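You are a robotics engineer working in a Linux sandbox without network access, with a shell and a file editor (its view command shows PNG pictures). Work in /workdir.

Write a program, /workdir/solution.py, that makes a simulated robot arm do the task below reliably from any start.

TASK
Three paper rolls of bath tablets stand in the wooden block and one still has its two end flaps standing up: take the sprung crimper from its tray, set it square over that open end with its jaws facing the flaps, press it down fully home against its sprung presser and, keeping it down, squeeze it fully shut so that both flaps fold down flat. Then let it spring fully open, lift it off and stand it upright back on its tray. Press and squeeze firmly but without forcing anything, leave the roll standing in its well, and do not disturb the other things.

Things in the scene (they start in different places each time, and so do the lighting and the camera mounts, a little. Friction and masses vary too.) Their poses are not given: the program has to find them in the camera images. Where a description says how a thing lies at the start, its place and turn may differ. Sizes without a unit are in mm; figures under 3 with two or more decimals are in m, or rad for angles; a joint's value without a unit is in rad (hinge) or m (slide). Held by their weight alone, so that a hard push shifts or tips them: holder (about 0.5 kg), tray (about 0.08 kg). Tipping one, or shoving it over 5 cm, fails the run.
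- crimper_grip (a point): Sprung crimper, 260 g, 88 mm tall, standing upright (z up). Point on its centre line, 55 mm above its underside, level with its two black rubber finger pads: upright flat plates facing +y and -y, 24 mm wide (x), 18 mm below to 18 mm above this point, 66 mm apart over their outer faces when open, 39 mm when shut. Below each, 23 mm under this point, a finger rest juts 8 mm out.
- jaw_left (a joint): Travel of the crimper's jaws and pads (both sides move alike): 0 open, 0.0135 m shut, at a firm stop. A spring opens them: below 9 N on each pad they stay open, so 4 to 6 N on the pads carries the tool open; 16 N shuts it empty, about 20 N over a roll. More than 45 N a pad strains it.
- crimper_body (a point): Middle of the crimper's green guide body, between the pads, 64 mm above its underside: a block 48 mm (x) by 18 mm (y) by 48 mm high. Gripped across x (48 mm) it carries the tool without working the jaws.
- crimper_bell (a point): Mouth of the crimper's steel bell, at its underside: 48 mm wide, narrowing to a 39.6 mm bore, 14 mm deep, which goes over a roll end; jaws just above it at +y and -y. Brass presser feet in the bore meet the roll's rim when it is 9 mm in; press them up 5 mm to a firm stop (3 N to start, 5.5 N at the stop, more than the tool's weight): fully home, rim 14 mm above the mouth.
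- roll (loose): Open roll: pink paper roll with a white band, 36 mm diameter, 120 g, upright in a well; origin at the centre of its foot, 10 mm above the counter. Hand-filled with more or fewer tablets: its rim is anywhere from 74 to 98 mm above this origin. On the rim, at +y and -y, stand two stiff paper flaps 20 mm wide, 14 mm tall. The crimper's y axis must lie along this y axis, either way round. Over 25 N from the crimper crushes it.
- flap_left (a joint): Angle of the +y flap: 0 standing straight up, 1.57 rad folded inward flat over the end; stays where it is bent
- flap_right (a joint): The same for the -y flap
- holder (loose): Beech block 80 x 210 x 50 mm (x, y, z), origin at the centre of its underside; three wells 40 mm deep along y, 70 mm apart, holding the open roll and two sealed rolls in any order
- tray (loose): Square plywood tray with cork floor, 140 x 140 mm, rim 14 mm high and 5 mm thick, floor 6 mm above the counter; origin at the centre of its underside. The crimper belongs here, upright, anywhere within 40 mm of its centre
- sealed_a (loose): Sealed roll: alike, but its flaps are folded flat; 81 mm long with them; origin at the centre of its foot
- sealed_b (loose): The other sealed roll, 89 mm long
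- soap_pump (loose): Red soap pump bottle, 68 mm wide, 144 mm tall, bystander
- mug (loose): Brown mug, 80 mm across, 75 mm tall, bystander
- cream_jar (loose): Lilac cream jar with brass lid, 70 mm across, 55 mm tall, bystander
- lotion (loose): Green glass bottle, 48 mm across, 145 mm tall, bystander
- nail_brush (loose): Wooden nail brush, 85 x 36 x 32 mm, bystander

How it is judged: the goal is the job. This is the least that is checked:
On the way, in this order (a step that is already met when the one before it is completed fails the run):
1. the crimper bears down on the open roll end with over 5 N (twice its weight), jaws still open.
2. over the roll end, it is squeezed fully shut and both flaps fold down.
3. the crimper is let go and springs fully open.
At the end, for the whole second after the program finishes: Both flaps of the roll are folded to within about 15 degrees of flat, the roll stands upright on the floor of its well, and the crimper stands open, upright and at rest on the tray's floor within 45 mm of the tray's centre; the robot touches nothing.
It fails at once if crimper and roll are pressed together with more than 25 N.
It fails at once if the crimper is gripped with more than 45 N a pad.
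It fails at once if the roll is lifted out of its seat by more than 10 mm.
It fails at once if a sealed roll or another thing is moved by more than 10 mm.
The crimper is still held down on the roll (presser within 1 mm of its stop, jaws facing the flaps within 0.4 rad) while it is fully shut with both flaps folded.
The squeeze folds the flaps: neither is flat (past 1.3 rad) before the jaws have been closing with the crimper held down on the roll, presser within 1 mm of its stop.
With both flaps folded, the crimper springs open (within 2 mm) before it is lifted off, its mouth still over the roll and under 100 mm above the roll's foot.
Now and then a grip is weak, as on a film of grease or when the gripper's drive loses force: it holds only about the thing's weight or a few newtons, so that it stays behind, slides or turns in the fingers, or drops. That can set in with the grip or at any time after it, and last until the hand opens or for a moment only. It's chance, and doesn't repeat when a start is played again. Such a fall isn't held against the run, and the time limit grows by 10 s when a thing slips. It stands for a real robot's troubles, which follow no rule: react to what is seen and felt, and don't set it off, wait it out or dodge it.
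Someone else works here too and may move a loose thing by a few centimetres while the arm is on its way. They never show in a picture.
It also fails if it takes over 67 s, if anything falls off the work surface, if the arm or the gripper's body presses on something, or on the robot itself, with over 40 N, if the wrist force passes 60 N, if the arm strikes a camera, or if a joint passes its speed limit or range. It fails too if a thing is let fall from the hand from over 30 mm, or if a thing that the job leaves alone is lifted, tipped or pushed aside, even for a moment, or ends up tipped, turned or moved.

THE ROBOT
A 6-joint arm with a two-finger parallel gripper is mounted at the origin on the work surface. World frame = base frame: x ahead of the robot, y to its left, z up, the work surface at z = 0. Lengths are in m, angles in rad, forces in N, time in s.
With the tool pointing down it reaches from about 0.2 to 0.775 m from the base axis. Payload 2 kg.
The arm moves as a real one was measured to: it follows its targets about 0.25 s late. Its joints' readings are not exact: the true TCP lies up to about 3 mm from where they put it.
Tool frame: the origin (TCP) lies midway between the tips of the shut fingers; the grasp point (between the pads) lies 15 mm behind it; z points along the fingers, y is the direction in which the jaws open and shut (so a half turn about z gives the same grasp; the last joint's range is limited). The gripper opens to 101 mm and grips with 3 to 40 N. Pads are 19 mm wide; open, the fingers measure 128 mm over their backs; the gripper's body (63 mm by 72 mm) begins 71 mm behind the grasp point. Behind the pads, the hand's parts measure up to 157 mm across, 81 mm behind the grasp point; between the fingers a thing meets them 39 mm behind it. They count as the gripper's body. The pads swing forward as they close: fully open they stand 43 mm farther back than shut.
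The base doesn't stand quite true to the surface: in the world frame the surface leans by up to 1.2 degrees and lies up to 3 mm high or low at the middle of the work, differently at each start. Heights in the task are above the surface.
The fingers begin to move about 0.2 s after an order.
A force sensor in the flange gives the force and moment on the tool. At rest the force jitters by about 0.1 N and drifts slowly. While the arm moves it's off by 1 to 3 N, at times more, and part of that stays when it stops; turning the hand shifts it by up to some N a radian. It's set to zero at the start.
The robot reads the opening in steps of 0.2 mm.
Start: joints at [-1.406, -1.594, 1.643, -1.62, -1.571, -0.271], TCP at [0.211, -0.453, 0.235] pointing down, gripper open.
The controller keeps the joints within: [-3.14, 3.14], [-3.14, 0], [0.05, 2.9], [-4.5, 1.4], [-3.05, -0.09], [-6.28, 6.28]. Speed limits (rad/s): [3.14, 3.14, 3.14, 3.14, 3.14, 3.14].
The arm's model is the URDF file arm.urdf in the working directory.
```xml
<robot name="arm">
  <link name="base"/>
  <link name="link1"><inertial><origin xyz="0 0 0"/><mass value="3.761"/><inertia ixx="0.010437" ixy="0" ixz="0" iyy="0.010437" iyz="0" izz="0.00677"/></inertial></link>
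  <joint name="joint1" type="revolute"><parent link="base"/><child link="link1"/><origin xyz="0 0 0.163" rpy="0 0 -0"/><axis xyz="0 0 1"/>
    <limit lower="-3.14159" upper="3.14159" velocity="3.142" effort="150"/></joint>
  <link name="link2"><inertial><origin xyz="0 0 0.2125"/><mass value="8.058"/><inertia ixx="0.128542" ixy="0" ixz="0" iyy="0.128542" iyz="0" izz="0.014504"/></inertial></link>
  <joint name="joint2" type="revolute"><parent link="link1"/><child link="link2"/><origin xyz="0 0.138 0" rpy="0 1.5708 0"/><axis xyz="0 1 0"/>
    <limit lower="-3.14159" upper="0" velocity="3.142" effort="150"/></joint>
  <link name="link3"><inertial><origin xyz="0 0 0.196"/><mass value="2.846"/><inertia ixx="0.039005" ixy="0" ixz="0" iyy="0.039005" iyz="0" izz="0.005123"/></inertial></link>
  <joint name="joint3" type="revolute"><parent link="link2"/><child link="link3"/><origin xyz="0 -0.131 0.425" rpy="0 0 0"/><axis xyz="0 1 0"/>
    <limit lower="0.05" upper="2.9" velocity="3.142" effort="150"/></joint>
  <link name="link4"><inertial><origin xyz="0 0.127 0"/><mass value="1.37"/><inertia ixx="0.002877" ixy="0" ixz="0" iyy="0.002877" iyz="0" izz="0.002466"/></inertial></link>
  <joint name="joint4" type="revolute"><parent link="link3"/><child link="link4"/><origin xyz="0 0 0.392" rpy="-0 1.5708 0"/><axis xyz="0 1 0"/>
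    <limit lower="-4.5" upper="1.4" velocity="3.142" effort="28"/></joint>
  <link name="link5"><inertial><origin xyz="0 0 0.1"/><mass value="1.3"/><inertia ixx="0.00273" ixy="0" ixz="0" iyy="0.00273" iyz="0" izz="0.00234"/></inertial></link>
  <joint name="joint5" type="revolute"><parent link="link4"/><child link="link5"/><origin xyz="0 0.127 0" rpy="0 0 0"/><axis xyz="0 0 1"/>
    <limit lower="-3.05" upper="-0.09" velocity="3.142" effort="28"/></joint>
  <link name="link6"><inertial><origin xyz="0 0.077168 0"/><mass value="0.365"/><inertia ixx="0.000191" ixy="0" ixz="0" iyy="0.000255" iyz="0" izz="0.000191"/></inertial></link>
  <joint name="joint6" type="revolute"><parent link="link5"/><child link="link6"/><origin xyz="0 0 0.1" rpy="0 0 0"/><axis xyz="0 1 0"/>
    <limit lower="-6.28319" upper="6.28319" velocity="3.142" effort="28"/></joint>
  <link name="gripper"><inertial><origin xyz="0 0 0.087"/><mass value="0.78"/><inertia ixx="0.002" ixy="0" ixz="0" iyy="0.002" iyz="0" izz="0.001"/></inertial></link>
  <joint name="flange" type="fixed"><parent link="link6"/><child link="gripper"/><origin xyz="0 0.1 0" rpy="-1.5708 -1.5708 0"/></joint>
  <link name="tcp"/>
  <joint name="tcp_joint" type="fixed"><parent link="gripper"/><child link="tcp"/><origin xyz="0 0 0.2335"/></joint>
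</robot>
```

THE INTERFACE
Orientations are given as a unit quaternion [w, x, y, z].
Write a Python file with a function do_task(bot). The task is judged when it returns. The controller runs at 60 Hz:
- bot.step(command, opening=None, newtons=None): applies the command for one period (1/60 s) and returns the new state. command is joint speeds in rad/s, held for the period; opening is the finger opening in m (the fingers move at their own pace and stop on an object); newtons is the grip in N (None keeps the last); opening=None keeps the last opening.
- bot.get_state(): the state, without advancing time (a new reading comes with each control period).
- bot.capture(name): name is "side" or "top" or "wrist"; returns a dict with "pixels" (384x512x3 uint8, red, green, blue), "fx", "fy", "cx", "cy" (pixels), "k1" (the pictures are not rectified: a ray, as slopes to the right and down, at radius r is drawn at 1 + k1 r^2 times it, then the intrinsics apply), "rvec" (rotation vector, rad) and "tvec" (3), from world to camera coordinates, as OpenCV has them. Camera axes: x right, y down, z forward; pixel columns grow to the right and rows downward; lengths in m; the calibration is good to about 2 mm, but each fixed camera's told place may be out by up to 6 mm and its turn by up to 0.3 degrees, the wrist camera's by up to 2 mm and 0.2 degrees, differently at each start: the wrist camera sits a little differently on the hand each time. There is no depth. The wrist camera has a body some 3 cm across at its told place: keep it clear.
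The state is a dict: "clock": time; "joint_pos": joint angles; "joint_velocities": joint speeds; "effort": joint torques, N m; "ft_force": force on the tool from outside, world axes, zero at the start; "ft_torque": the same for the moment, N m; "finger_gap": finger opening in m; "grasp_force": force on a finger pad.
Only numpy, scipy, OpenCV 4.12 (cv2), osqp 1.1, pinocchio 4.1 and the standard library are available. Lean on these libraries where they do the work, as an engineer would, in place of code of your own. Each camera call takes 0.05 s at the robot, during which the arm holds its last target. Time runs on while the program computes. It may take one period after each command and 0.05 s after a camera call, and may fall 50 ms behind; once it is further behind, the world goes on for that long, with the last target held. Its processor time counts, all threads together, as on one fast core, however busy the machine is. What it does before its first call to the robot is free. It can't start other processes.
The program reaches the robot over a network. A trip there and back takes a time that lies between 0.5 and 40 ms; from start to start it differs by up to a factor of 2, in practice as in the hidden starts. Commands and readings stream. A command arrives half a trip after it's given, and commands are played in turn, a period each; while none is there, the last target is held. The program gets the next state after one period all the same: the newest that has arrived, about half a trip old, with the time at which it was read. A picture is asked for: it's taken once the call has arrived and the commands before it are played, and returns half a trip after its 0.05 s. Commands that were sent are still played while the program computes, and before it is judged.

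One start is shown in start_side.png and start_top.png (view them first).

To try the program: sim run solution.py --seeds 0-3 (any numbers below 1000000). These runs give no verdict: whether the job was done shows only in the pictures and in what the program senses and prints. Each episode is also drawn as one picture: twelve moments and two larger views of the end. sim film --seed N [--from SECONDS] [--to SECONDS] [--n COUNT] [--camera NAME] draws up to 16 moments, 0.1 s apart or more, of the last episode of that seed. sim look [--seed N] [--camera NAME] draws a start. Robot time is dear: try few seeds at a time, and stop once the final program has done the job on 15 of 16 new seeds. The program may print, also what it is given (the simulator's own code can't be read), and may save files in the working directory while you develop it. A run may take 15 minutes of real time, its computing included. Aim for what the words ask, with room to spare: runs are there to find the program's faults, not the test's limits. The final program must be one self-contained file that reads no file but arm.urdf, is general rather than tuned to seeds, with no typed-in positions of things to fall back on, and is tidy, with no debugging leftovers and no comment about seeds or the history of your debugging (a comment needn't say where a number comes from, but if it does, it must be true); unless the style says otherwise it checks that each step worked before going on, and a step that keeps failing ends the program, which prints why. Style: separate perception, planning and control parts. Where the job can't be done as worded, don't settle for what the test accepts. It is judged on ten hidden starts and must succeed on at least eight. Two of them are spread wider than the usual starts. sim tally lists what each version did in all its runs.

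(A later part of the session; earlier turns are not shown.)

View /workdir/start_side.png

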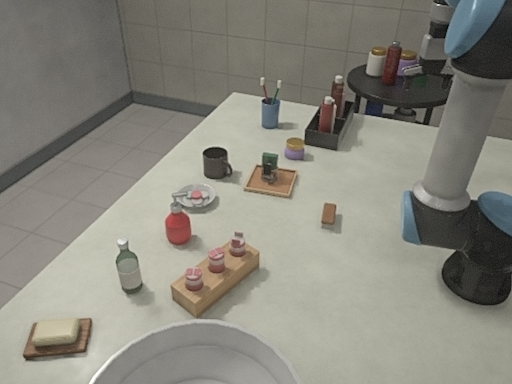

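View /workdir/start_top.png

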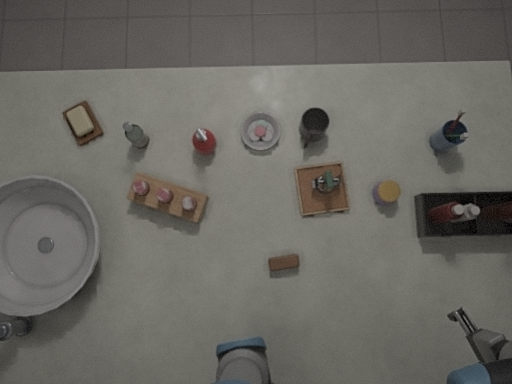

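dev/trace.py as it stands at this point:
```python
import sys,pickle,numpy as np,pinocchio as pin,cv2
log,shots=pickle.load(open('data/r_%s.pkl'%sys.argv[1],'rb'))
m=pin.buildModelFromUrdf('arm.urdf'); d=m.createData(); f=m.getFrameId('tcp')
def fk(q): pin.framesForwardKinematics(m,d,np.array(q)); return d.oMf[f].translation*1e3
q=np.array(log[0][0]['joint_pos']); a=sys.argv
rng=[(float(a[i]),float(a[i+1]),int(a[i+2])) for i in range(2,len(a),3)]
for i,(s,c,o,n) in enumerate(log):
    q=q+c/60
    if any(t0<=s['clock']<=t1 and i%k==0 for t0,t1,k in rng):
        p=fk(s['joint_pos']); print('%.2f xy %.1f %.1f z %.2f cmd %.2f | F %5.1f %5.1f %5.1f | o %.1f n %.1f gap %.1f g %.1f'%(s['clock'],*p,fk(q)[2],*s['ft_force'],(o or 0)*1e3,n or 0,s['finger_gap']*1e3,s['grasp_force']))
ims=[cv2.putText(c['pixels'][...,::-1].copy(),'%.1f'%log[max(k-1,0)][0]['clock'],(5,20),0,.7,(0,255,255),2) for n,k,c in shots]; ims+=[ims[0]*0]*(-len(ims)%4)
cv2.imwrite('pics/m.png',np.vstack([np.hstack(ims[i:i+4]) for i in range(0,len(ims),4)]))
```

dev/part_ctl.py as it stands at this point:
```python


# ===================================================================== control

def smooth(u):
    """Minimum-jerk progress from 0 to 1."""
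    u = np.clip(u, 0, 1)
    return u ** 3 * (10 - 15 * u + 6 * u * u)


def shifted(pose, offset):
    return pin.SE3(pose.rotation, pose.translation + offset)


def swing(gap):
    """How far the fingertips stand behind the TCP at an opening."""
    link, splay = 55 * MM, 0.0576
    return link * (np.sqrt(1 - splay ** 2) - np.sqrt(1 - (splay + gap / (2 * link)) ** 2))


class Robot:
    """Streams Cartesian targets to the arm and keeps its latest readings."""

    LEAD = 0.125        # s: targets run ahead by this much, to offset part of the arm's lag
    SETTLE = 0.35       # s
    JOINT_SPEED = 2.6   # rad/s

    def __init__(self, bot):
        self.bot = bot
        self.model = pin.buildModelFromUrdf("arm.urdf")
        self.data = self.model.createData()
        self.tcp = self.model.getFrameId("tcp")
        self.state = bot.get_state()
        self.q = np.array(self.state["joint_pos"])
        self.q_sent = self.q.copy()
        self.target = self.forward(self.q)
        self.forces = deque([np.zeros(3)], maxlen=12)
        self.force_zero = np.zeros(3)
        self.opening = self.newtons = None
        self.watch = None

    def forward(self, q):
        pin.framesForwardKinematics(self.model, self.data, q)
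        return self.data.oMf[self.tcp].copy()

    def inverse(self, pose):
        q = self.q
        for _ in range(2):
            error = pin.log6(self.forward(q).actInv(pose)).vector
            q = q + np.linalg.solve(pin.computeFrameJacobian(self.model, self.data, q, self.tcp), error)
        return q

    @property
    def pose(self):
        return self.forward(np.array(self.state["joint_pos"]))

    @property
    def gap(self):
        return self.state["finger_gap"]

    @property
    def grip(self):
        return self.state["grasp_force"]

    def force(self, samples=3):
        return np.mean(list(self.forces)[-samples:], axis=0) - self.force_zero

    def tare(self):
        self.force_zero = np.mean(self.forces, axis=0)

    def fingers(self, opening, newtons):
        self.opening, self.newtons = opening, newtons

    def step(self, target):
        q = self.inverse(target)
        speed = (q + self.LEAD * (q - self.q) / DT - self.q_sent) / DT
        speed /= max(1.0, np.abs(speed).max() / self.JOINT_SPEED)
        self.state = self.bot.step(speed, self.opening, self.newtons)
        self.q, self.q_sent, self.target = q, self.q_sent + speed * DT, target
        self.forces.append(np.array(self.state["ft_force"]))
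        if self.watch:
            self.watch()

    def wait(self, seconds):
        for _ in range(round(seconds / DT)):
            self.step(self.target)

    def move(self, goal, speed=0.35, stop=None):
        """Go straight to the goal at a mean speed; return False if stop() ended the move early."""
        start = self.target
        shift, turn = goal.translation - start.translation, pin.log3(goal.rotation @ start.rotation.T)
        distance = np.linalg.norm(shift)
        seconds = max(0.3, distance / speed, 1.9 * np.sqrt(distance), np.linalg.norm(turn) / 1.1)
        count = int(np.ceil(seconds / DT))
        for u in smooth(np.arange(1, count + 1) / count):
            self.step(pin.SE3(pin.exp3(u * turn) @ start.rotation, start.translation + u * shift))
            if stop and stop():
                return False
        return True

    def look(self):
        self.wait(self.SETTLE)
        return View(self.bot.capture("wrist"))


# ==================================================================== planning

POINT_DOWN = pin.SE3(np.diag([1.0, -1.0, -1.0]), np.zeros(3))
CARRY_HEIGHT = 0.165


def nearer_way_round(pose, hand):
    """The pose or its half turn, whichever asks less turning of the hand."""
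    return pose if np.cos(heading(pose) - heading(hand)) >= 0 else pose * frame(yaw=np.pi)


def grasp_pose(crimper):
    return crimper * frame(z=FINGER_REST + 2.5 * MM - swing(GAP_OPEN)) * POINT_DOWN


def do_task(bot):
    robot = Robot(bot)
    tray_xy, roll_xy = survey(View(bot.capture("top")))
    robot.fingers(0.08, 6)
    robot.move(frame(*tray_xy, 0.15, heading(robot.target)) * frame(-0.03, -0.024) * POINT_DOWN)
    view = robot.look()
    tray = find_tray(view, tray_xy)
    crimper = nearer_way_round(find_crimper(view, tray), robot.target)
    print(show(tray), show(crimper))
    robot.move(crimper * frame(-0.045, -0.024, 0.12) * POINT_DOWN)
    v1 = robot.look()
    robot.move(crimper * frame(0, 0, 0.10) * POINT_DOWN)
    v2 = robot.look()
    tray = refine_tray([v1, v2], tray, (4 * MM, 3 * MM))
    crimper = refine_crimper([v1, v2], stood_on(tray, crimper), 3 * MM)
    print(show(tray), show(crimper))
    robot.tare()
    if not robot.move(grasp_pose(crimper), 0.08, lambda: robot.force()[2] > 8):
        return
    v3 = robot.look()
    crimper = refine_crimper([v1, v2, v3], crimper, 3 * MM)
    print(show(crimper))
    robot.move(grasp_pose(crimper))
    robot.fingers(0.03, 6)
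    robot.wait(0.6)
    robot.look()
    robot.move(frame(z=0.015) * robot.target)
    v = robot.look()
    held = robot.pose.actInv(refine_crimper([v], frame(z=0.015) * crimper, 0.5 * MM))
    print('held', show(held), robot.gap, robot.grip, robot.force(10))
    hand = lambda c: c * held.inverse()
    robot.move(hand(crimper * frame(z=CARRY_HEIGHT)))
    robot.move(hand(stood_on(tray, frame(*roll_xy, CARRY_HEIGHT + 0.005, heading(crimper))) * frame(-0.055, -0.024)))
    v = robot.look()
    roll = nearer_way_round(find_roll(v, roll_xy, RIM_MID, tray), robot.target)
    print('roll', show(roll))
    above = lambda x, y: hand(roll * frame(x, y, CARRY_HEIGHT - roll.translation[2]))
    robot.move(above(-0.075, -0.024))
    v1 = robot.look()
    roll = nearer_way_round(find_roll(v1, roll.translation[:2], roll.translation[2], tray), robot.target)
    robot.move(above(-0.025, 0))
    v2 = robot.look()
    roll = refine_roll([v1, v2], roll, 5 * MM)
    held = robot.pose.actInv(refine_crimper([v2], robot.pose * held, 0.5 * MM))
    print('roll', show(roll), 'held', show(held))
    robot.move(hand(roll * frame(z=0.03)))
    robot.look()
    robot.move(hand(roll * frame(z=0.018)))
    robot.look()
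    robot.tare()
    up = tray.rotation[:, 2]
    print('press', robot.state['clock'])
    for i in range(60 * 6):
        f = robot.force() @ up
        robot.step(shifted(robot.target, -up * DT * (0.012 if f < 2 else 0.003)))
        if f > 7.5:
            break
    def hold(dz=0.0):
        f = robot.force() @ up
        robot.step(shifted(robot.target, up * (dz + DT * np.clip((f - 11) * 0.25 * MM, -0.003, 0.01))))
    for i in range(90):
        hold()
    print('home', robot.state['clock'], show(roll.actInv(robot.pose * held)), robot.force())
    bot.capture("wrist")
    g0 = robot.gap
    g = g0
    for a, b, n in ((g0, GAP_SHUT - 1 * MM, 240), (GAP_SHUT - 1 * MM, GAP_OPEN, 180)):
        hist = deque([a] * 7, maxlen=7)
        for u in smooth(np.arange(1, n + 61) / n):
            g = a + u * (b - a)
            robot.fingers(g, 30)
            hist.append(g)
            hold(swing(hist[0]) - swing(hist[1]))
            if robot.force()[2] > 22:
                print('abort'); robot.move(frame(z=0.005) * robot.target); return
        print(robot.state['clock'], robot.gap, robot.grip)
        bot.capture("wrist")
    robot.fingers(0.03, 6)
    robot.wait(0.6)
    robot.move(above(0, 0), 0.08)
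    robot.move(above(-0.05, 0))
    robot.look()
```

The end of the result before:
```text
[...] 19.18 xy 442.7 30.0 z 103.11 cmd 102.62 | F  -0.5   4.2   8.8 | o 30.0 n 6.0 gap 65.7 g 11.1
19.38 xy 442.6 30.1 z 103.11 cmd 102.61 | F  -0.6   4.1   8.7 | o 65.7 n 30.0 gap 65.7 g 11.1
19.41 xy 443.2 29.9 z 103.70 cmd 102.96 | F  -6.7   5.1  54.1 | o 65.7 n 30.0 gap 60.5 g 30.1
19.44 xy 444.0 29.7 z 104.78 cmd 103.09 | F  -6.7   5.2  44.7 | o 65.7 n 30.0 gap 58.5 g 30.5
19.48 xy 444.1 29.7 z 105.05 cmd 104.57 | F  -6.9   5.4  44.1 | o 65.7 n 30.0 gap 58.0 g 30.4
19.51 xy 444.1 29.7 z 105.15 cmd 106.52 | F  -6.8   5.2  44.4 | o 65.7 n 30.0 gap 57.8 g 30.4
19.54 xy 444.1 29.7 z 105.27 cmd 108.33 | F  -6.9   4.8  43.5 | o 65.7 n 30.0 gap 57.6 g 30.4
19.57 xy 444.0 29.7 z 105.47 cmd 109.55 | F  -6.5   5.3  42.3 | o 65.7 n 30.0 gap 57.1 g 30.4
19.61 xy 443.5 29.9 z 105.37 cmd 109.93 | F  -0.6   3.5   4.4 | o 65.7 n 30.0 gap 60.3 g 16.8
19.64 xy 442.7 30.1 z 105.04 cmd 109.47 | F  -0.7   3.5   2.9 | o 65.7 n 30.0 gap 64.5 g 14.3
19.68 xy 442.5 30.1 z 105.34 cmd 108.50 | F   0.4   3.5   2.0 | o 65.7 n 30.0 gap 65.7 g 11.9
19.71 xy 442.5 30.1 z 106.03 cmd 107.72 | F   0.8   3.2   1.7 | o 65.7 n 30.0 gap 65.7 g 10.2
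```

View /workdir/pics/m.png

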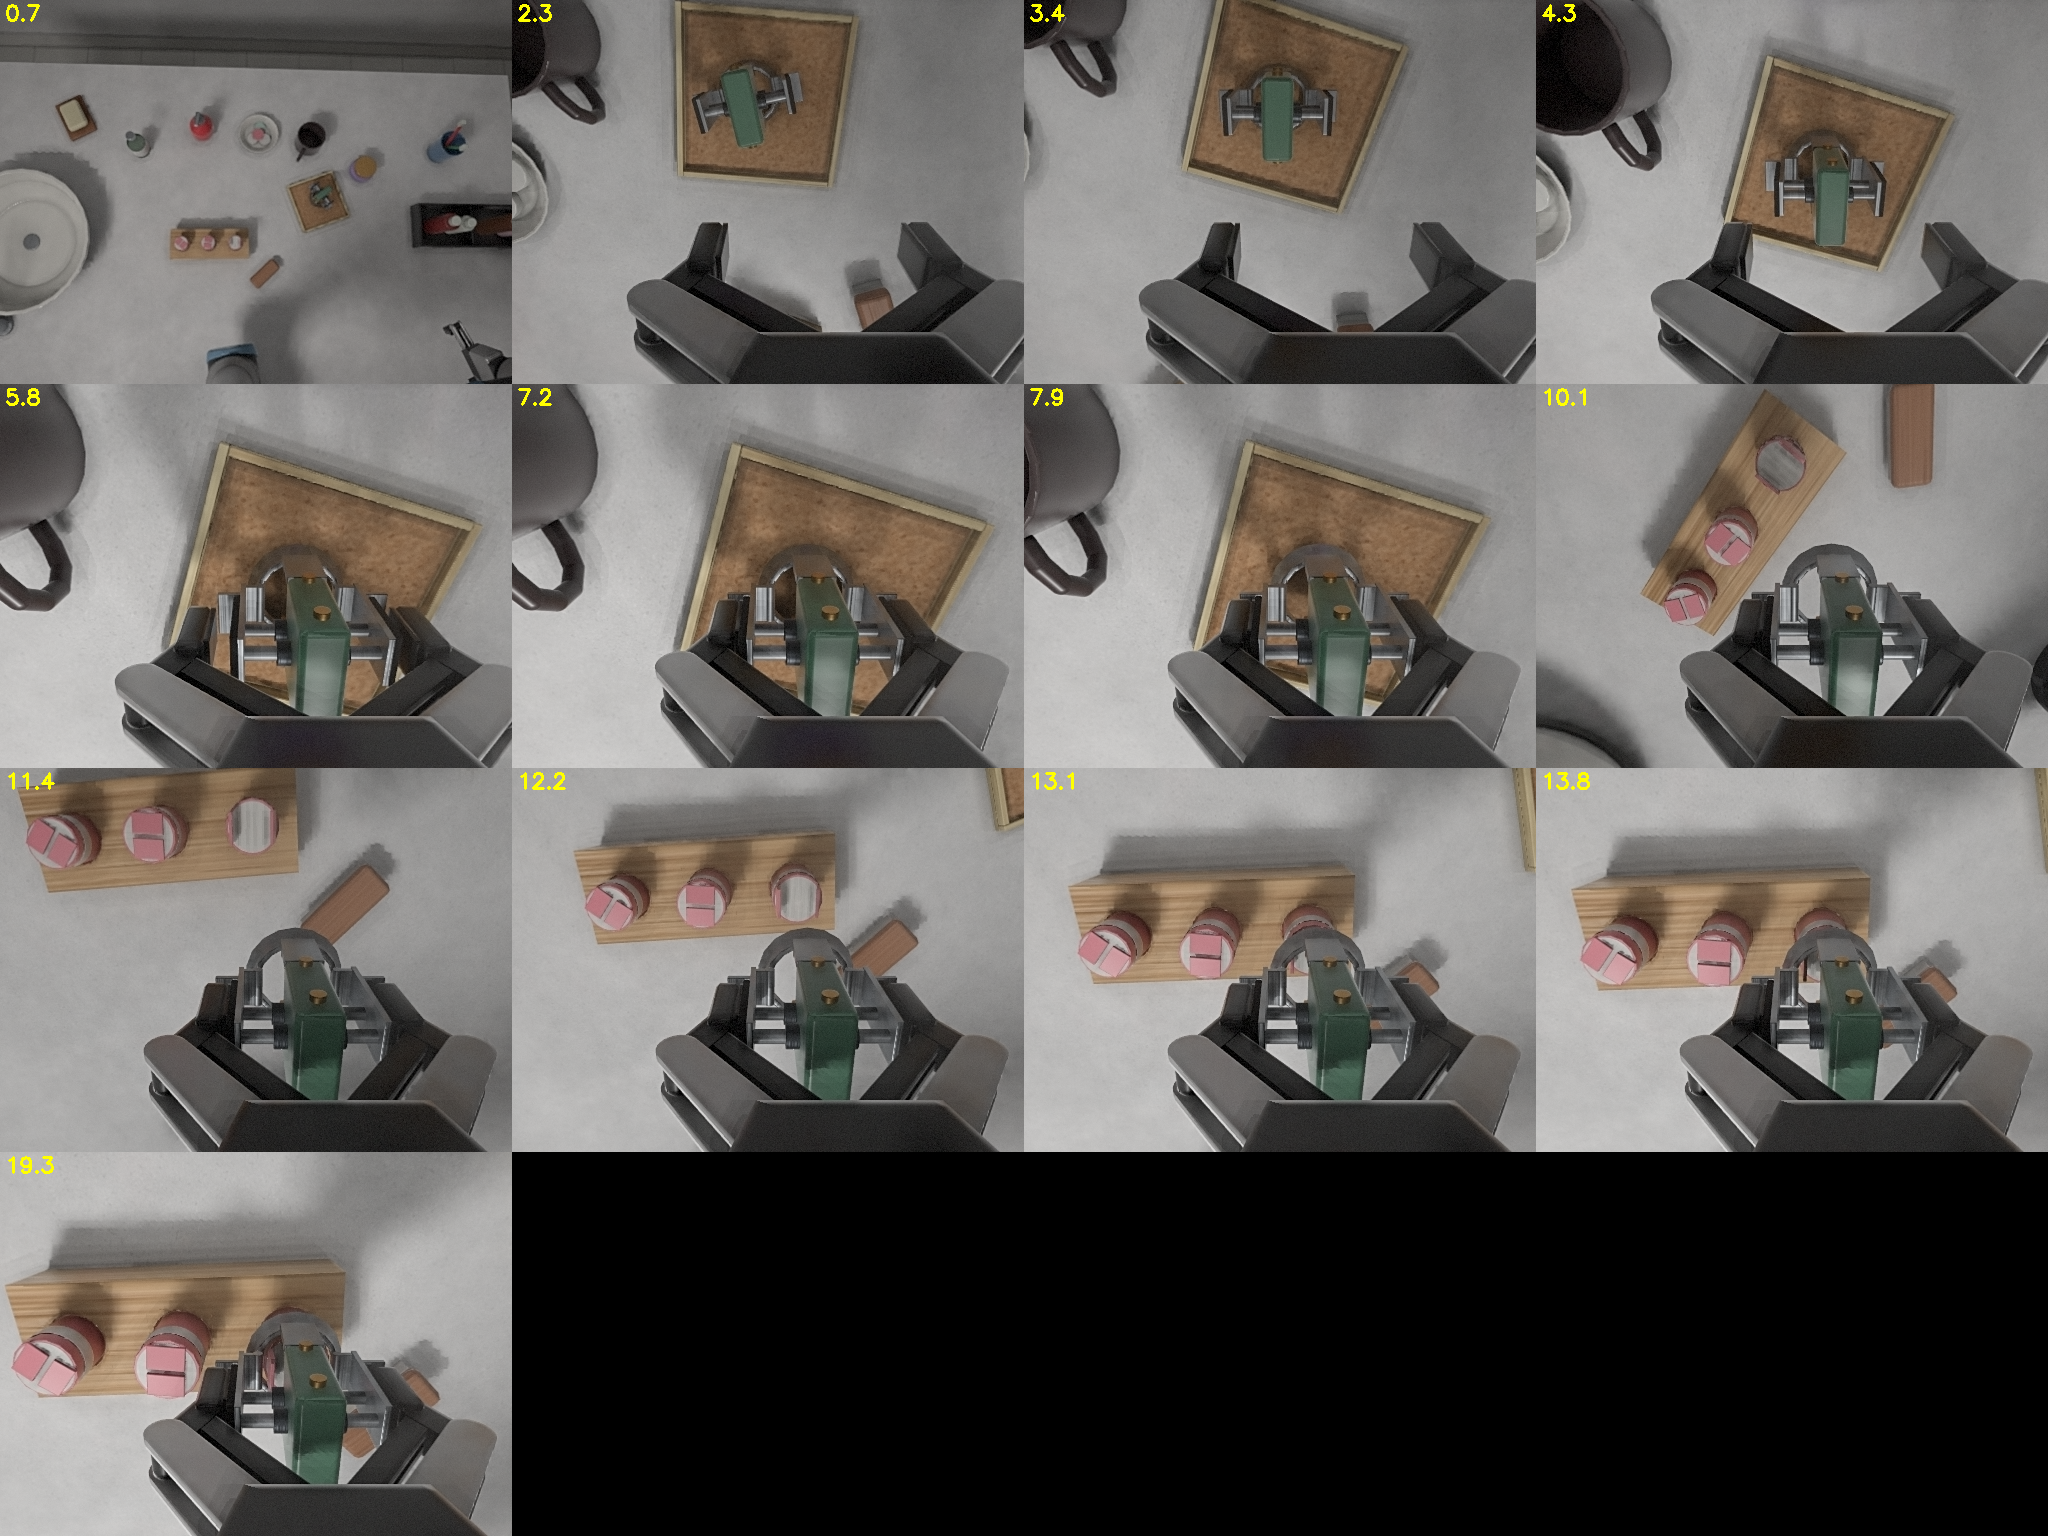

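```bash
cd /workdir; python - <<'E'
s=open('dev/part_ctl.py').read()
s=s.replace("""    for i in range(90):
        hold()""","""    robot.fingers(robot.gap, 5)
    for i in range(50):
        hold()""").replace("robot.fingers(0.03, 6)","robot.fingers(0.06, 5)").replace("print('abort');","print('abort'); robot.fingers(0.066,5);")
open('dev/part_ctl.py','w').write(s)
E
(sed 's/^import cv2/from collections import deque\n\nimport cv2/' dev/part_perc.py; cat dev/part_ctl.py dev/wrap.py) > dev/try.py; sim run dev/try.py --seeds 1;  python dev/trace.py 4864 6.2 7.8 6 16 32 6
```

View /workdir/pics/m.png

```text
seed 1: ran (30.98 s, 0.42 s of it while the program computed)
  peaks (forces smoothed over 0.04 s; joint_speed as a share of its limit): {'wrist_N': 10.42, 'joint_speed': 0.73}
  printed:
    [ 5.672e+02 -1.983e+02 -1.000e-01  2.070e+01  7.000e-01  0.000e+00] [ 578.8 -201.4    5.7  -53.1    0.7    0. ]
    [ 5.671e+02 -1.981e+02  1.000e-01  2.070e+01  1.300e+00  1.000e-01] [ 5.779e+02 -2.011e+02  4.100e+00 -5.260e+01  1.300e+00  1.000e-01]
    [ 5.777e+02 -2.009e+02  3.500e+00 -5.260e+01  1.300e+00  1.000e-01]
    held [ 0.6 -1.4 20.9 -0.3 -0.   0. ] 0.065702 7.775894608156477 [ 0.52536017  0.03202918 -3.0296029 ]
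    roll [ 4.439e+02  3.220e+01  9.530e+01 -1.400e+00  1.300e+00  1.000e-01]
    roll [ 4.428e+02  3.170e+01  9.860e+01 -8.000e-01  1.300e+00  1.000e-01] held [ 1.1 -1.6 21.   0.5 -0.   0. ]
    press 13.0833
    home 17.9583 [  0.3  -0.1 -16.7   0.   -0.1   0. ] [-2.25251346  0.48395265 11.03788561]
    23.025 0.039026 17.001042738411343
    27.1 0.06619599999999999 5.63017722350196
    log 4864
seed 1 drawn, picture: /workdir/pics/film_6_1.png
1 run
6.27 xy 578.4 -201.1 z 24.92 cmd 24.52 | F  -0.8   0.5   5.3 | o 60.0 n 5.0 gap 65.9 g 4.7
6.43 xy 578.3 -201.1 z 24.91 cmd 25.82 | F  -0.5   0.7   5.5 | o 60.0 n 5.0 gap 65.9 g 4.7
6.53 xy 578.3 -201.1 z 25.07 cmd 41.57 | F   0.2   0.2   2.3 | o 60.0 n 5.0 gap 65.7 g 5.6
6.63 xy 577.9 -200.7 z 28.40 cmd 44.98 | F   0.9   0.6  -3.3 | o 60.0 n 5.0 gap 65.7 g 7.7
6.73 xy 578.1 -200.8 z 35.61 cmd 39.52 | F   0.4  -0.1  -1.6 | o 60.0 n 5.0 gap 65.7 g 7.8
6.83 xy 578.2 -200.9 z 38.76 cmd 39.52 | F   0.7   0.9  -3.0 | o 60.0 n 5.0 gap 65.7 g 7.8
6.93 xy 578.1 -200.8 z 39.25 cmd 39.52 | F   0.7   1.0  -3.0 | o 60.0 n 5.0 gap 65.7 g 7.8
7.03 xy 578.1 -200.8 z 39.33 cmd 39.52 | F   1.1   0.9  -2.9 | o 60.0 n 5.0 gap 65.7 g 7.8
7.21 xy 578.1 -200.8 z 39.31 cmd 47.35 | F   0.9   0.7  -2.9 | o 60.0 n 5.0 gap 65.7 g 7.8
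7.31 xy 577.9 -200.7 z 40.41 cmd 78.33 | F   0.5   0.6  -3.7 | o 60.0 n 5.0 gap 65.7 g 7.7
7.41 xy 577.8 -200.6 z 49.73 cmd 122.31 | F   0.1  -0.0  -4.5 | o 60.0 n 5.0 gap 65.7 g 7.7
7.51 xy 578.3 -200.6 z 72.27 cmd 164.92 | F   0.4  -0.5  -3.7 | o 60.0 n 5.0 gap 65.7 g 7.7
7.61 xy 579.3 -200.9 z 105.37 cmd 193.55 | F   0.2   0.6  -4.3 | o 60.0 n 5.0 gap 65.7 g 7.8
7.71 xy 580.2 -201.1 z 140.87 cmd 202.00 | F   1.0   0.4  -1.6 | o 60.0 n 5.0 gap 65.7 g 7.8
16.07 xy 442.0 30.1 z 106.13 cmd 105.29 | F   0.4   3.5   1.8 | o 60.0 n 5.0 gap 65.7 g 9.3
16.18 xy 442.0 30.1 z 105.85 cmd 104.99 | F   0.3   3.5   2.1 | o 60.0 n 5.0 gap 65.7 g 9.4
16.27 xy 442.0 30.1 z 105.56 cmd 104.69 | F   0.5   3.7   2.3 | o 60.0 n 5.0 gap 65.7 g 9.4
16.38 xy 442.0 30.1 z 105.27 cmd 104.39 | F   0.4   3.5   2.7 | o 60.0 n 5.0 gap 65.7 g 9.5
16.48 xy 442.0 30.1 z 105.00 cmd 104.09 | F   0.3   3.6   2.5 | o 60.0 n 5.0 gap 65.7 g 9.5
16.57 xy 442.0 30.1 z 104.70 cmd 103.79 | F   0.6   3.7   2.7 | o 60.0 n 5.0 gap 65.7 g 9.6
16.68 xy 442.0 30.1 z 104.40 cmd 103.49 | F   0.2   3.6   2.8 | o 60.0 n 5.0 gap 65.7 g 9.6
16.77 xy 442.0 30.1 z 104.11 cmd 103.19 | F   0.4   3.5   3.0 | o 60.0 n 5.0 gap 65.7 g 9.7
16.88 xy 442.0 30.0 z 103.83 cmd 102.89 | F   0.2   3.6   3.2 | o 60.0 n 5.0 gap 65.7 g 9.8
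16.98 xy 442.0 30.1 z 103.53 cmd 102.59 | F   0.2   3.6   3.3 | o 60.0 n 5.0 gap 65.7 g 9.8
17.07 xy 442.0 30.1 z 103.25 cmd 102.29 | F   0.1   3.5   4.8 | o 60.0 n 5.0 gap 65.7 g 10.1
17.18 xy 442.1 30.0 z 103.09 cmd 102.43 | F  -0.4   4.0   7.6 | o 65.7 n 5.0 gap 65.7 g 10.0
17.27 xy 442.2 30.0 z 103.03 cmd 102.48 | F  -0.9   4.1   9.6 | o 65.7 n 5.0 gap 65.7 g 9.9
17.38 xy 442.2 30.0 z 103.03 cmd 102.51 | F  -0.9   4.0   9.5 | o 65.7 n 5.0 gap 65.7 g 9.9
17.48 xy 442.2 30.0 z 103.00 cmd 102.50 | F  -0.8   4.2   9.0 | o 65.7 n 5.0 gap 65.9 g 8.6
17.57 xy 442.2 30.0 z 102.98 cmd 102.51 | F  -0.8   4.0   8.8 | o 65.7 n 5.0 gap 65.9 g 8.5
17.68 xy 442.2 30.0 z 102.96 cmd 102.50 | F  -0.9   3.9   8.9 | o 65.7 n 5.0 gap 65.9 g 8.5
17.77 xy 442.2 30.0 z 103.00 cmd 102.50 | F  -0.6   4.0   8.9 | o 65.7 n 5.0 gap 65.9 g 8.5
17.88 xy 442.2 30.0 z 102.99 cmd 102.50 | F  -0.8   3.8   8.7 | o 65.7 n 5.0 gap 65.9 g 8.5
18.04 xy 442.2 30.0 z 102.97 cmd 102.50 | F  -0.7   4.0   8.8 | o 65.9 n 30.0 gap 65.9 g 8.5
18.14 xy 442.2 30.0 z 102.98 cmd 102.51 | F  -0.7   3.9   8.6 | o 65.9 n 30.0 gap 65.9 g 8.5
18.24 xy 442.2 30.0 z 103.00 cmd 102.52 | F  -0.7   4.1   8.8 | o 65.9 n 30.0 gap 65.9 g 8.5
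18.34 xy 442.1 30.0 z 102.90 cmd 102.49 | F  -0.3   4.1   7.6 | o 65.8 n 30.0 gap 65.9 g 5.8
18.44 xy 442.1 30.0 z 102.90 cmd 102.53 | F  -0.4   4.0   7.8 | o 65.7 n 30.0 gap 65.9 g 5.8
18.54 xy 442.1 30.0 z 102.91 cmd 102.62 | F  -0.4   4.0   7.8 | o 65.5 n 30.0 gap 65.9 g 6.1
18.64 xy 442.1 30.0 z 102.98 cmd 102.74 | F  -0.3   3.9   8.0 | o 65.1 n 30.0 gap 65.9 g 7.1
18.74 xy 442.1 30.0 z 103.03 cmd 102.91 | F  -0.5   4.0   8.0 | o 64.7 n 30.0 gap 65.9 g 8.8
18.84 xy 442.2 30.0 z 103.14 cmd 103.12 | F  -0.5   4.0   8.0 | o 64.2 n 30.0 gap 65.7 g 11.0
18.94 xy 442.1 30.0 z 103.28 cmd 103.37 | F  -0.4   3.7   8.2 | o 63.6 n 30.0 gap 65.2 g 11.2
19.04 xy 442.2 30.0 z 103.49 cmd 103.67 | F  -0.4   3.6   8.2 | o 62.9 n 30.0 gap 65.0 g 11.3
19.14 xy 442.2 30.0 z 103.74 cmd 103.99 | F  -0.3   3.5   8.4 | o 62.1 n 30.0 gap 64.2 g 11.4
19.24 xy 442.2 30.0 z 104.01 cmd 104.35 | F  -0.3   3.9   8.5 | o 61.2 n 30.0 gap 63.7 g 11.6
19.34 xy 442.2 30.0 z 104.28 cmd 104.73 | F  -0.4   3.8   8.3 | o 60.3 n 30.0 gap 62.7 g 11.7
19.44 xy 442.2 30.0 z 104.66 cmd 105.13 | F  -0.3   3.8   8.3 | o 59.2 n 30.0 gap 62.0 g 11.9
19.54 xy 442.2 30.0 z 105.04 cmd 105.55 | F  -0.5   3.3   8.5 | o 58.1 n 30.0 gap 61.0 g 12.1
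19.64 xy 442.2 30.0 z 105.41 cmd 105.98 | F  -0.6   3.4   8.7 | o 56.9 n 30.0 gap 60.0 g 12.9
19.74 xy 442.3 30.0 z 105.84 cmd 106.40 | F  -0.6   3.3   8.4 | o 55.6 n 30.0 gap 59.0 g 14.6
19.84 xy 442.3 30.0 z 106.26 cmd 106.83 | F  -0.5   3.3   8.8 | o 54.4 n 30.0 gap 57.8 g 15.1
19.94 xy 442.3 30.0 z 106.70 cmd 107.25 | F  -0.5   3.5   8.8 | o 53.1 n 30.0 gap 56.8 g 15.4
20.04 xy 442.3 30.0 z 107.14 cmd 107.68 | F  -0.9   3.4   9.2 | o 51.8 n 30.0 gap 55.6 g 15.7
20.14 xy 442.3 30.0 z 107.58 cmd 108.09 | F  -1.0   3.8   9.7 | o 50.4 n 30.0 gap 54.3 g 15.9
20.24 xy 442.3 30.0 z 108.00 cmd 108.51 | F  -0.9   3.6   9.5 | o 49.2 n 30.0 gap 52.9 g 15.9
20.34 xy 442.3 30.0 z 108.44 cmd 108.87 | F  -0.8   3.9   9.6 | o 47.9 n 30.0 gap 51.6 g 15.8
20.44 xy 442.4 30.0 z 108.84 cmd 109.22 | F  -0.6   4.0   9.3 | o 46.7 n 30.0 gap 50.4 g 15.8
20.54 xy 442.3 30.0 z 109.20 cmd 109.54 | F  -0.6   3.9   9.5 | o 45.5 n 30.0 gap 49.2 g 15.8
20.64 xy 442.4 30.0 z 109.58 cmd 109.84 | F  -0.7   3.8   9.3 | o 44.4 n 30.0 gap 47.9 g 15.9
20.74 xy 442.4 30.0 z 109.90 cmd 110.11 | F  -0.7   3.6   9.5 | o 43.4 n 30.0 gap 46.7 g 16.0
20.84 xy 442.3 30.0 z 110.18 cmd 110.36 | F  -0.7   3.5   9.4 | o 42.4 n 30.0 gap 45.4 g 16.1
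20.94 xy 442.4 30.0 z 110.47 cmd 110.55 | F  -0.7   3.6   9.0 | o 41.5 n 30.0 gap 44.5 g 16.2
21.04 xy 442.4 30.0 z 110.74 cmd 110.73 | F  -0.8   3.6   9.2 | o 40.8 n 30.0 gap 43.5 g 16.3
21.14 xy 442.4 30.0 z 110.96 cmd 110.88 | F  -0.6   3.4   9.0 | o 40.1 n 30.0 gap 42.7 g 16.4
21.24 xy 442.4 30.0 z 111.14 cmd 111.01 | F  -0.2   3.4   9.1 | o 39.5 n 30.0 gap 42.0 g 16.6
21.34 xy 442.4 30.0 z 111.33 cmd 111.11 | F  -0.5   3.7   8.9 | o 39.1 n 30.0 gap 41.2 g 16.7
21.44 xy 442.4 30.0 z 111.47 cmd 111.19 | F  -0.6   3.6   9.1 | o 38.7 n 30.0 gap 40.8 g 16.8
21.54 xy 442.4 30.0 z 111.58 cmd 111.25 | F  -0.4   3.7   9.1 | o 38.4 n 30.0 gap 40.3 g 16.9
21.64 xy 442.4 30.0 z 111.66 cmd 111.30 | F  -0.3   3.8   9.2 | o 38.2 n 30.0 gap 39.8 g 17.0
21.74 xy 442.4 30.0 z 111.74 cmd 111.32 | F  -0.7   3.6   9.0 | o 38.1 n 30.0 gap 39.5 g 17.0
21.84 xy 442.4 30.0 z 111.77 cmd 111.33 | F  -0.6   3.8   9.0 | o 38.0 n 30.0 gap 39.3 g 17.0
21.94 xy 442.4 30.0 z 111.82 cmd 111.33 | F  -0.4   3.6   9.0 | o 38.0 n 30.0 gap 39.0 g 17.1
22.04 xy 442.4 30.0 z 111.83 cmd 111.33 | F  -0.3   3.8   8.9 | o 38.0 n 30.0 gap 39.0 g 17.0
22.14 xy 442.4 30.0 z 111.86 cmd 111.33 | F  -0.3   3.8   8.8 | o 38.0 n 30.0 gap 39.0 g 17.0
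22.24 xy 442.4 30.0 z 111.84 cmd 111.33 | F  -0.4   3.7   8.9 | o 38.0 n 30.0 gap 39.0 g 17.0
22.34 xy 442.4 30.0 z 111.84 cmd 111.33 | F  -0.3   3.8   8.8 | o 38.0 n 30.0 gap 39.0 g 17.0
22.44 xy 442.4 30.0 z 111.86 cmd 111.33 | F  -0.2   3.7   8.8 | o 38.0 n 30.0 gap 39.0 g 17.0
22.54 xy 442.4 30.0 z 111.85 cmd 111.33 | F  -0.3   3.9   9.0 | o 38.0 n 30.0 gap 39.0 g 17.0
22.64 xy 442.4 30.0 z 111.88 cmd 111.34 | F  -0.4   3.7   8.9 | o 38.0 n 30.0 gap 39.0 g 17.0
22.74 xy 442.4 30.0 z 111.86 cmd 111.34 | F  -0.4   3.5   8.7 | o 38.0 n 30.0 gap 39.0 g 17.0
22.84 xy 442.4 30.0 z 111.85 cmd 111.33 | F  -0.3   3.8   8.9 | o 38.0 n 30.0 gap 39.0 g 17.0
22.94 xy 442.4 30.0 z 111.86 cmd 111.34 | F  -0.3   3.9   8.7 | o 38.0 n 30.0 gap 39.0 g 17.0
23.12 xy 442.4 30.0 z 111.86 cmd 111.34 | F  -0.2   3.6   8.9 | o 38.0 n 30.0 gap 39.0 g 17.0
23.22 xy 442.4 30.0 z 111.86 cmd 111.34 | F  -0.2   3.6   8.7 | o 38.0 n 30.0 gap 39.0 g 17.0
23.32 xy 442.4 30.0 z 111.84 cmd 111.32 | F  -0.4   3.6   8.6 | o 38.1 n 30.0 gap 39.0 g 17.0
23.42 xy 442.4 30.0 z 111.84 cmd 111.28 | F  -0.3   3.7   8.9 | o 38.3 n 30.0 gap 39.0 g 17.0
23.52 xy 442.4 30.0 z 111.85 cmd 111.21 | F  -0.3   3.7   9.0 | o 38.6 n 30.0 gap 39.0 g 17.1
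23.62 xy 442.4 30.0 z 111.80 cmd 111.11 | F  -0.5   3.7   9.6 | o 39.1 n 30.0 gap 39.0 g 17.1
23.72 xy 442.4 30.0 z 111.79 cmd 110.98 | F  -0.6   3.7   9.8 | o 39.7 n 30.0 gap 39.0 g 16.9
23.82 xy 442.4 30.0 z 111.68 cmd 110.78 | F  -0.5   3.7   9.6 | o 40.6 n 30.0 gap 39.5 g 16.6
23.92 xy 442.4 30.0 z 111.56 cmd 110.52 | F  -0.4   3.6   8.9 | o 41.6 n 30.0 gap 40.0 g 16.4
24.02 xy 442.4 30.0 z 111.35 cmd 110.20 | F  -0.2   4.0   8.5 | o 42.8 n 30.0 gap 41.0 g 16.3
24.12 xy 442.4 30.0 z 111.14 cmd 109.83 | F  -0.2   3.7   8.4 | o 44.1 n 30.0 gap 41.7 g 16.0
24.22 xy 442.4 30.0 z 110.85 cmd 109.43 | F  -0.4   4.0   8.7 | o 45.6 n 30.0 gap 43.0 g 15.8
24.32 xy 442.3 30.0 z 110.50 cmd 108.98 | F  -0.4   3.5   8.7 | o 47.2 n 30.0 gap 44.2 g 15.5
24.42 xy 442.3 30.0 z 110.10 cmd 108.48 | F  -0.4   3.9   8.6 | o 48.8 n 30.0 gap 45.7 g 15.2
24.52 xy 442.3 30.0 z 109.70 cmd 107.95 | F  -0.2   4.1   8.4 | o 50.5 n 30.0 gap 47.2 g 14.9
24.62 xy 442.3 30.0 z 109.22 cmd 107.39 | F  -0.3   4.0   8.5 | o 52.3 n 30.0 gap 48.9 g 14.5
24.72 xy 442.3 30.0 z 108.71 cmd 106.81 | F  -0.2   4.3   8.7 | o 54.0 n 30.0 gap 50.6 g 14.2
24.82 xy 442.3 30.0 z 108.14 cmd 106.22 | F  -0.3   4.0   8.7 | o 55.7 n 30.0 gap 52.4 g 13.8
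24.92 xy 442.3 30.0 z 107.60 cmd 105.64 | F  -0.3   4.0   8.7 | o 57.4 n 30.0 gap 54.1 g 13.5
25.02 xy 442.3 30.0 z 107.03 cmd 105.07 | F   0.0   3.7   8.6 | o 58.9 n 30.0 gap 55.6 g 13.1
25.12 xy 442.2 30.0 z 106.44 cmd 104.54 | F   0.1   3.8   8.7 | o 60.4 n 30.0 gap 57.3 g 12.8
25.22 xy 442.2 30.0 z 105.88 cmd 104.05 | F   0.0   4.2   8.7 | o 61.6 n 30.0 gap 58.8 g 12.5
25.32 xy 442.2 30.0 z 105.36 cmd 103.61 | F   0.2   4.1   8.7 | o 62.8 n 30.0 gap 60.3 g 12.2
25.42 xy 442.2 30.0 z 104.83 cmd 103.23 | F  -0.4   4.1   8.5 | o 63.7 n 30.0 gap 61.8 g 11.9
25.52 xy 442.2 30.0 z 104.34 cmd 102.91 | F  -0.2   4.1   8.1 | o 64.5 n 30.0 gap 62.7 g 11.6
25.62 xy 442.2 30.0 z 103.93 cmd 102.67 | F   0.1   4.1   8.1 | o 65.1 n 30.0 gap 63.7 g 11.5
25.72 xy 442.2 30.0 z 103.59 cmd 102.50 | F   0.1   4.1   8.1 | o 65.5 n 30.0 gap 64.5 g 11.3
25.82 xy 442.2 30.0 z 103.35 cmd 102.41 | F  -0.0   4.1   8.3 | o 65.8 n 30.0 gap 65.2 g 11.2
25.92 xy 442.1 30.0 z 103.10 cmd 102.36 | F   0.1   4.1   8.2 | o 65.9 n 30.0 gap 65.7 g 11.0
26.02 xy 442.1 30.0 z 102.98 cmd 102.35 | F   0.1   4.0   8.1 | o 66.0 n 30.0 gap 65.9 g 7.9
26.12 xy 442.2 30.0 z 102.91 cmd 102.36 | F   0.2   3.9   8.2 | o 66.0 n 30.0 gap 65.9 g 6.3
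26.22 xy 442.2 30.0 z 102.85 cmd 102.35 | F   0.1   3.9   8.3 | o 66.0 n 30.0 gap 66.2 g 5.6
26.32 xy 442.2 30.0 z 102.83 cmd 102.34 | F   0.1   3.9   8.5 | o 66.0 n 30.0 gap 66.2 g 5.6
26.42 xy 442.2 30.0 z 102.84 cmd 102.34 | F  -0.1   3.9   8.5 | o 66.0 n 30.0 gap 66.2 g 5.6
26.52 xy 442.2 30.0 z 102.83 cmd 102.34 | F   0.1   4.0   8.7 | o 66.0 n 30.0 gap 66.2 g 5.6
26.62 xy 442.2 30.0 z 102.86 cmd 102.34 | F   0.2   3.9   8.6 | o 66.0 n 30.0 gap 66.2 g 5.6
26.72 xy 442.2 30.0 z 102.82 cmd 102.34 | F   0.1   4.1   8.6 | o 66.0 n 30.0 gap 66.2 g 5.6
26.82 xy 442.2 30.0 z 102.83 cmd 102.34 | F   0.1   3.8   8.7 | o 66.0 n 30.0 gap 66.2 g 5.6
26.92 xy 442.2 30.0 z 102.84 cmd 102.34 | F   0.0   3.9   8.8 | o 66.0 n 30.0 gap 66.2 g 5.6
27.02 xy 442.2 30.0 z 102.82 cmd 102.34 | F  -0.0   4.0   8.8 | o 66.0 n 30.0 gap 66.2 g 5.6
27.18 xy 442.2 30.0 z 102.83 cmd 102.34 | F  -0.1   3.9   8.7 | o 60.0 n 5.0 gap 66.2 g 5.6
27.28 xy 442.2 30.0 z 102.82 cmd 102.34 | F  -0.1   3.8   8.7 | o 60.0 n 5.0 gap 66.2 g 5.6
27.38 xy 442.2 30.0 z 102.84 cmd 102.34 | F   0.1   3.9   8.7 | o 60.0 n 5.0 gap 66.2 g 5.6
27.48 xy 442.2 30.0 z 102.87 cmd 102.34 | F   0.0   3.9   9.2 | o 60.0 n 5.0 gap 65.9 g 6.6
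27.58 xy 442.2 30.0 z 102.86 cmd 102.34 | F  -0.1   3.9   9.2 | o 60.0 n 5.0 gap 65.9 g 6.6
27.68 xy 442.2 30.0 z 102.88 cmd 102.34 | F  -0.3   3.9   9.2 | o 60.0 n 5.0 gap 65.9 g 6.6
27.78 xy 442.2 30.0 z 102.85 cmd 102.37 | F  -0.1   4.0   9.1 | o 60.0 n 5.0 gap 65.9 g 6.6
27.88 xy 442.2 30.0 z 102.89 cmd 105.87 | F   0.2   4.0   9.0 | o 60.0 n 5.0 gap 65.9 g 6.6
27.98 xy 442.0 30.1 z 103.34 cmd 115.19 | F   0.9   3.6   2.5 | o 60.0 n 5.0 gap 65.7 g 7.2
28.08 xy 441.9 30.1 z 106.41 cmd 129.09 | F   1.7   3.6   0.8 | o 60.0 n 5.0 gap 65.7 g 7.2
28.18 xy 441.8 30.1 z 113.32 cmd 145.43 | F   1.1   3.8  -3.5 | o 60.0 n 5.0 gap 65.7 g 8.7
28.28 xy 442.1 30.2 z 124.28 cmd 161.69 | F   1.6   2.6  -3.0 | o 60.0 n 5.0 gap 65.7 g 8.7
28.38 xy 442.5 30.2 z 137.99 cmd 175.45 | F   1.4   2.4  -3.0 | o 60.0 n 5.0 gap 65.7 g 8.7
28.48 xy 443.0 30.2 z 152.57 cmd 184.84 | F   1.9   3.5  -2.4 | o 60.0 n 5.0 gap 65.7 g 8.7
28.58 xy 443.3 30.2 z 165.94 cmd 189.04 | F   1.7   2.9  -2.1 | o 60.0 n 5.0 gap 65.7 g 8.8
28.68 xy 443.6 30.2 z 176.34 cmd 188.70 | F   1.4   3.8  -2.5 | o 60.0 n 5.0 gap 65.7 g 8.8
28.78 xy 443.7 30.2 z 182.73 cmd 186.44 | F   2.2   3.6  -1.8 | o 60.0 n 5.0 gap 65.7 g 8.8
28.88 xy 443.7 30.2 z 185.33 cmd 186.14 | F   1.5   3.4  -2.4 | o 60.0 n 5.0 gap 65.7 g 8.7
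28.98 xy 442.5 30.2 z 185.80 cmd 186.06 | F   2.9   3.7  -2.8 | o 60.0 n 5.0 gap 65.7 g 8.7
29.08 xy 432.8 30.3 z 186.03 cmd 186.42 | F   3.4   2.9  -2.9 | o 60.0 n 5.0 gap 65.7 g 8.7
29.18 xy 414.7 30.6 z 186.55 cmd 187.22 | F   0.3   3.8  -2.1 | o 60.0 n 5.0 gap 65.7 g 8.7
29.28 xy 399.7 30.9 z 187.01 cmd 187.18 | F  -0.3   3.5  -2.6 | o 60.0 n 5.0 gap 65.7 g 8.7
29.38 xy 394.8 30.9 z 187.23 cmd 187.18 | F   1.1   3.6  -2.2 | o 60.0 n 5.0 gap 65.7 g 8.7
29.48 xy 393.7 30.9 z 187.09 cmd 187.18 | F   1.6   3.5  -2.5 | o 60.0 n 5.0 gap 65.7 g 8.7
29.58 xy 393.6 30.9 z 187.02 cmd 187.18 | F   1.7   3.3  -2.3 | o 60.0 n 5.0 gap 65.7 g 8.7
```

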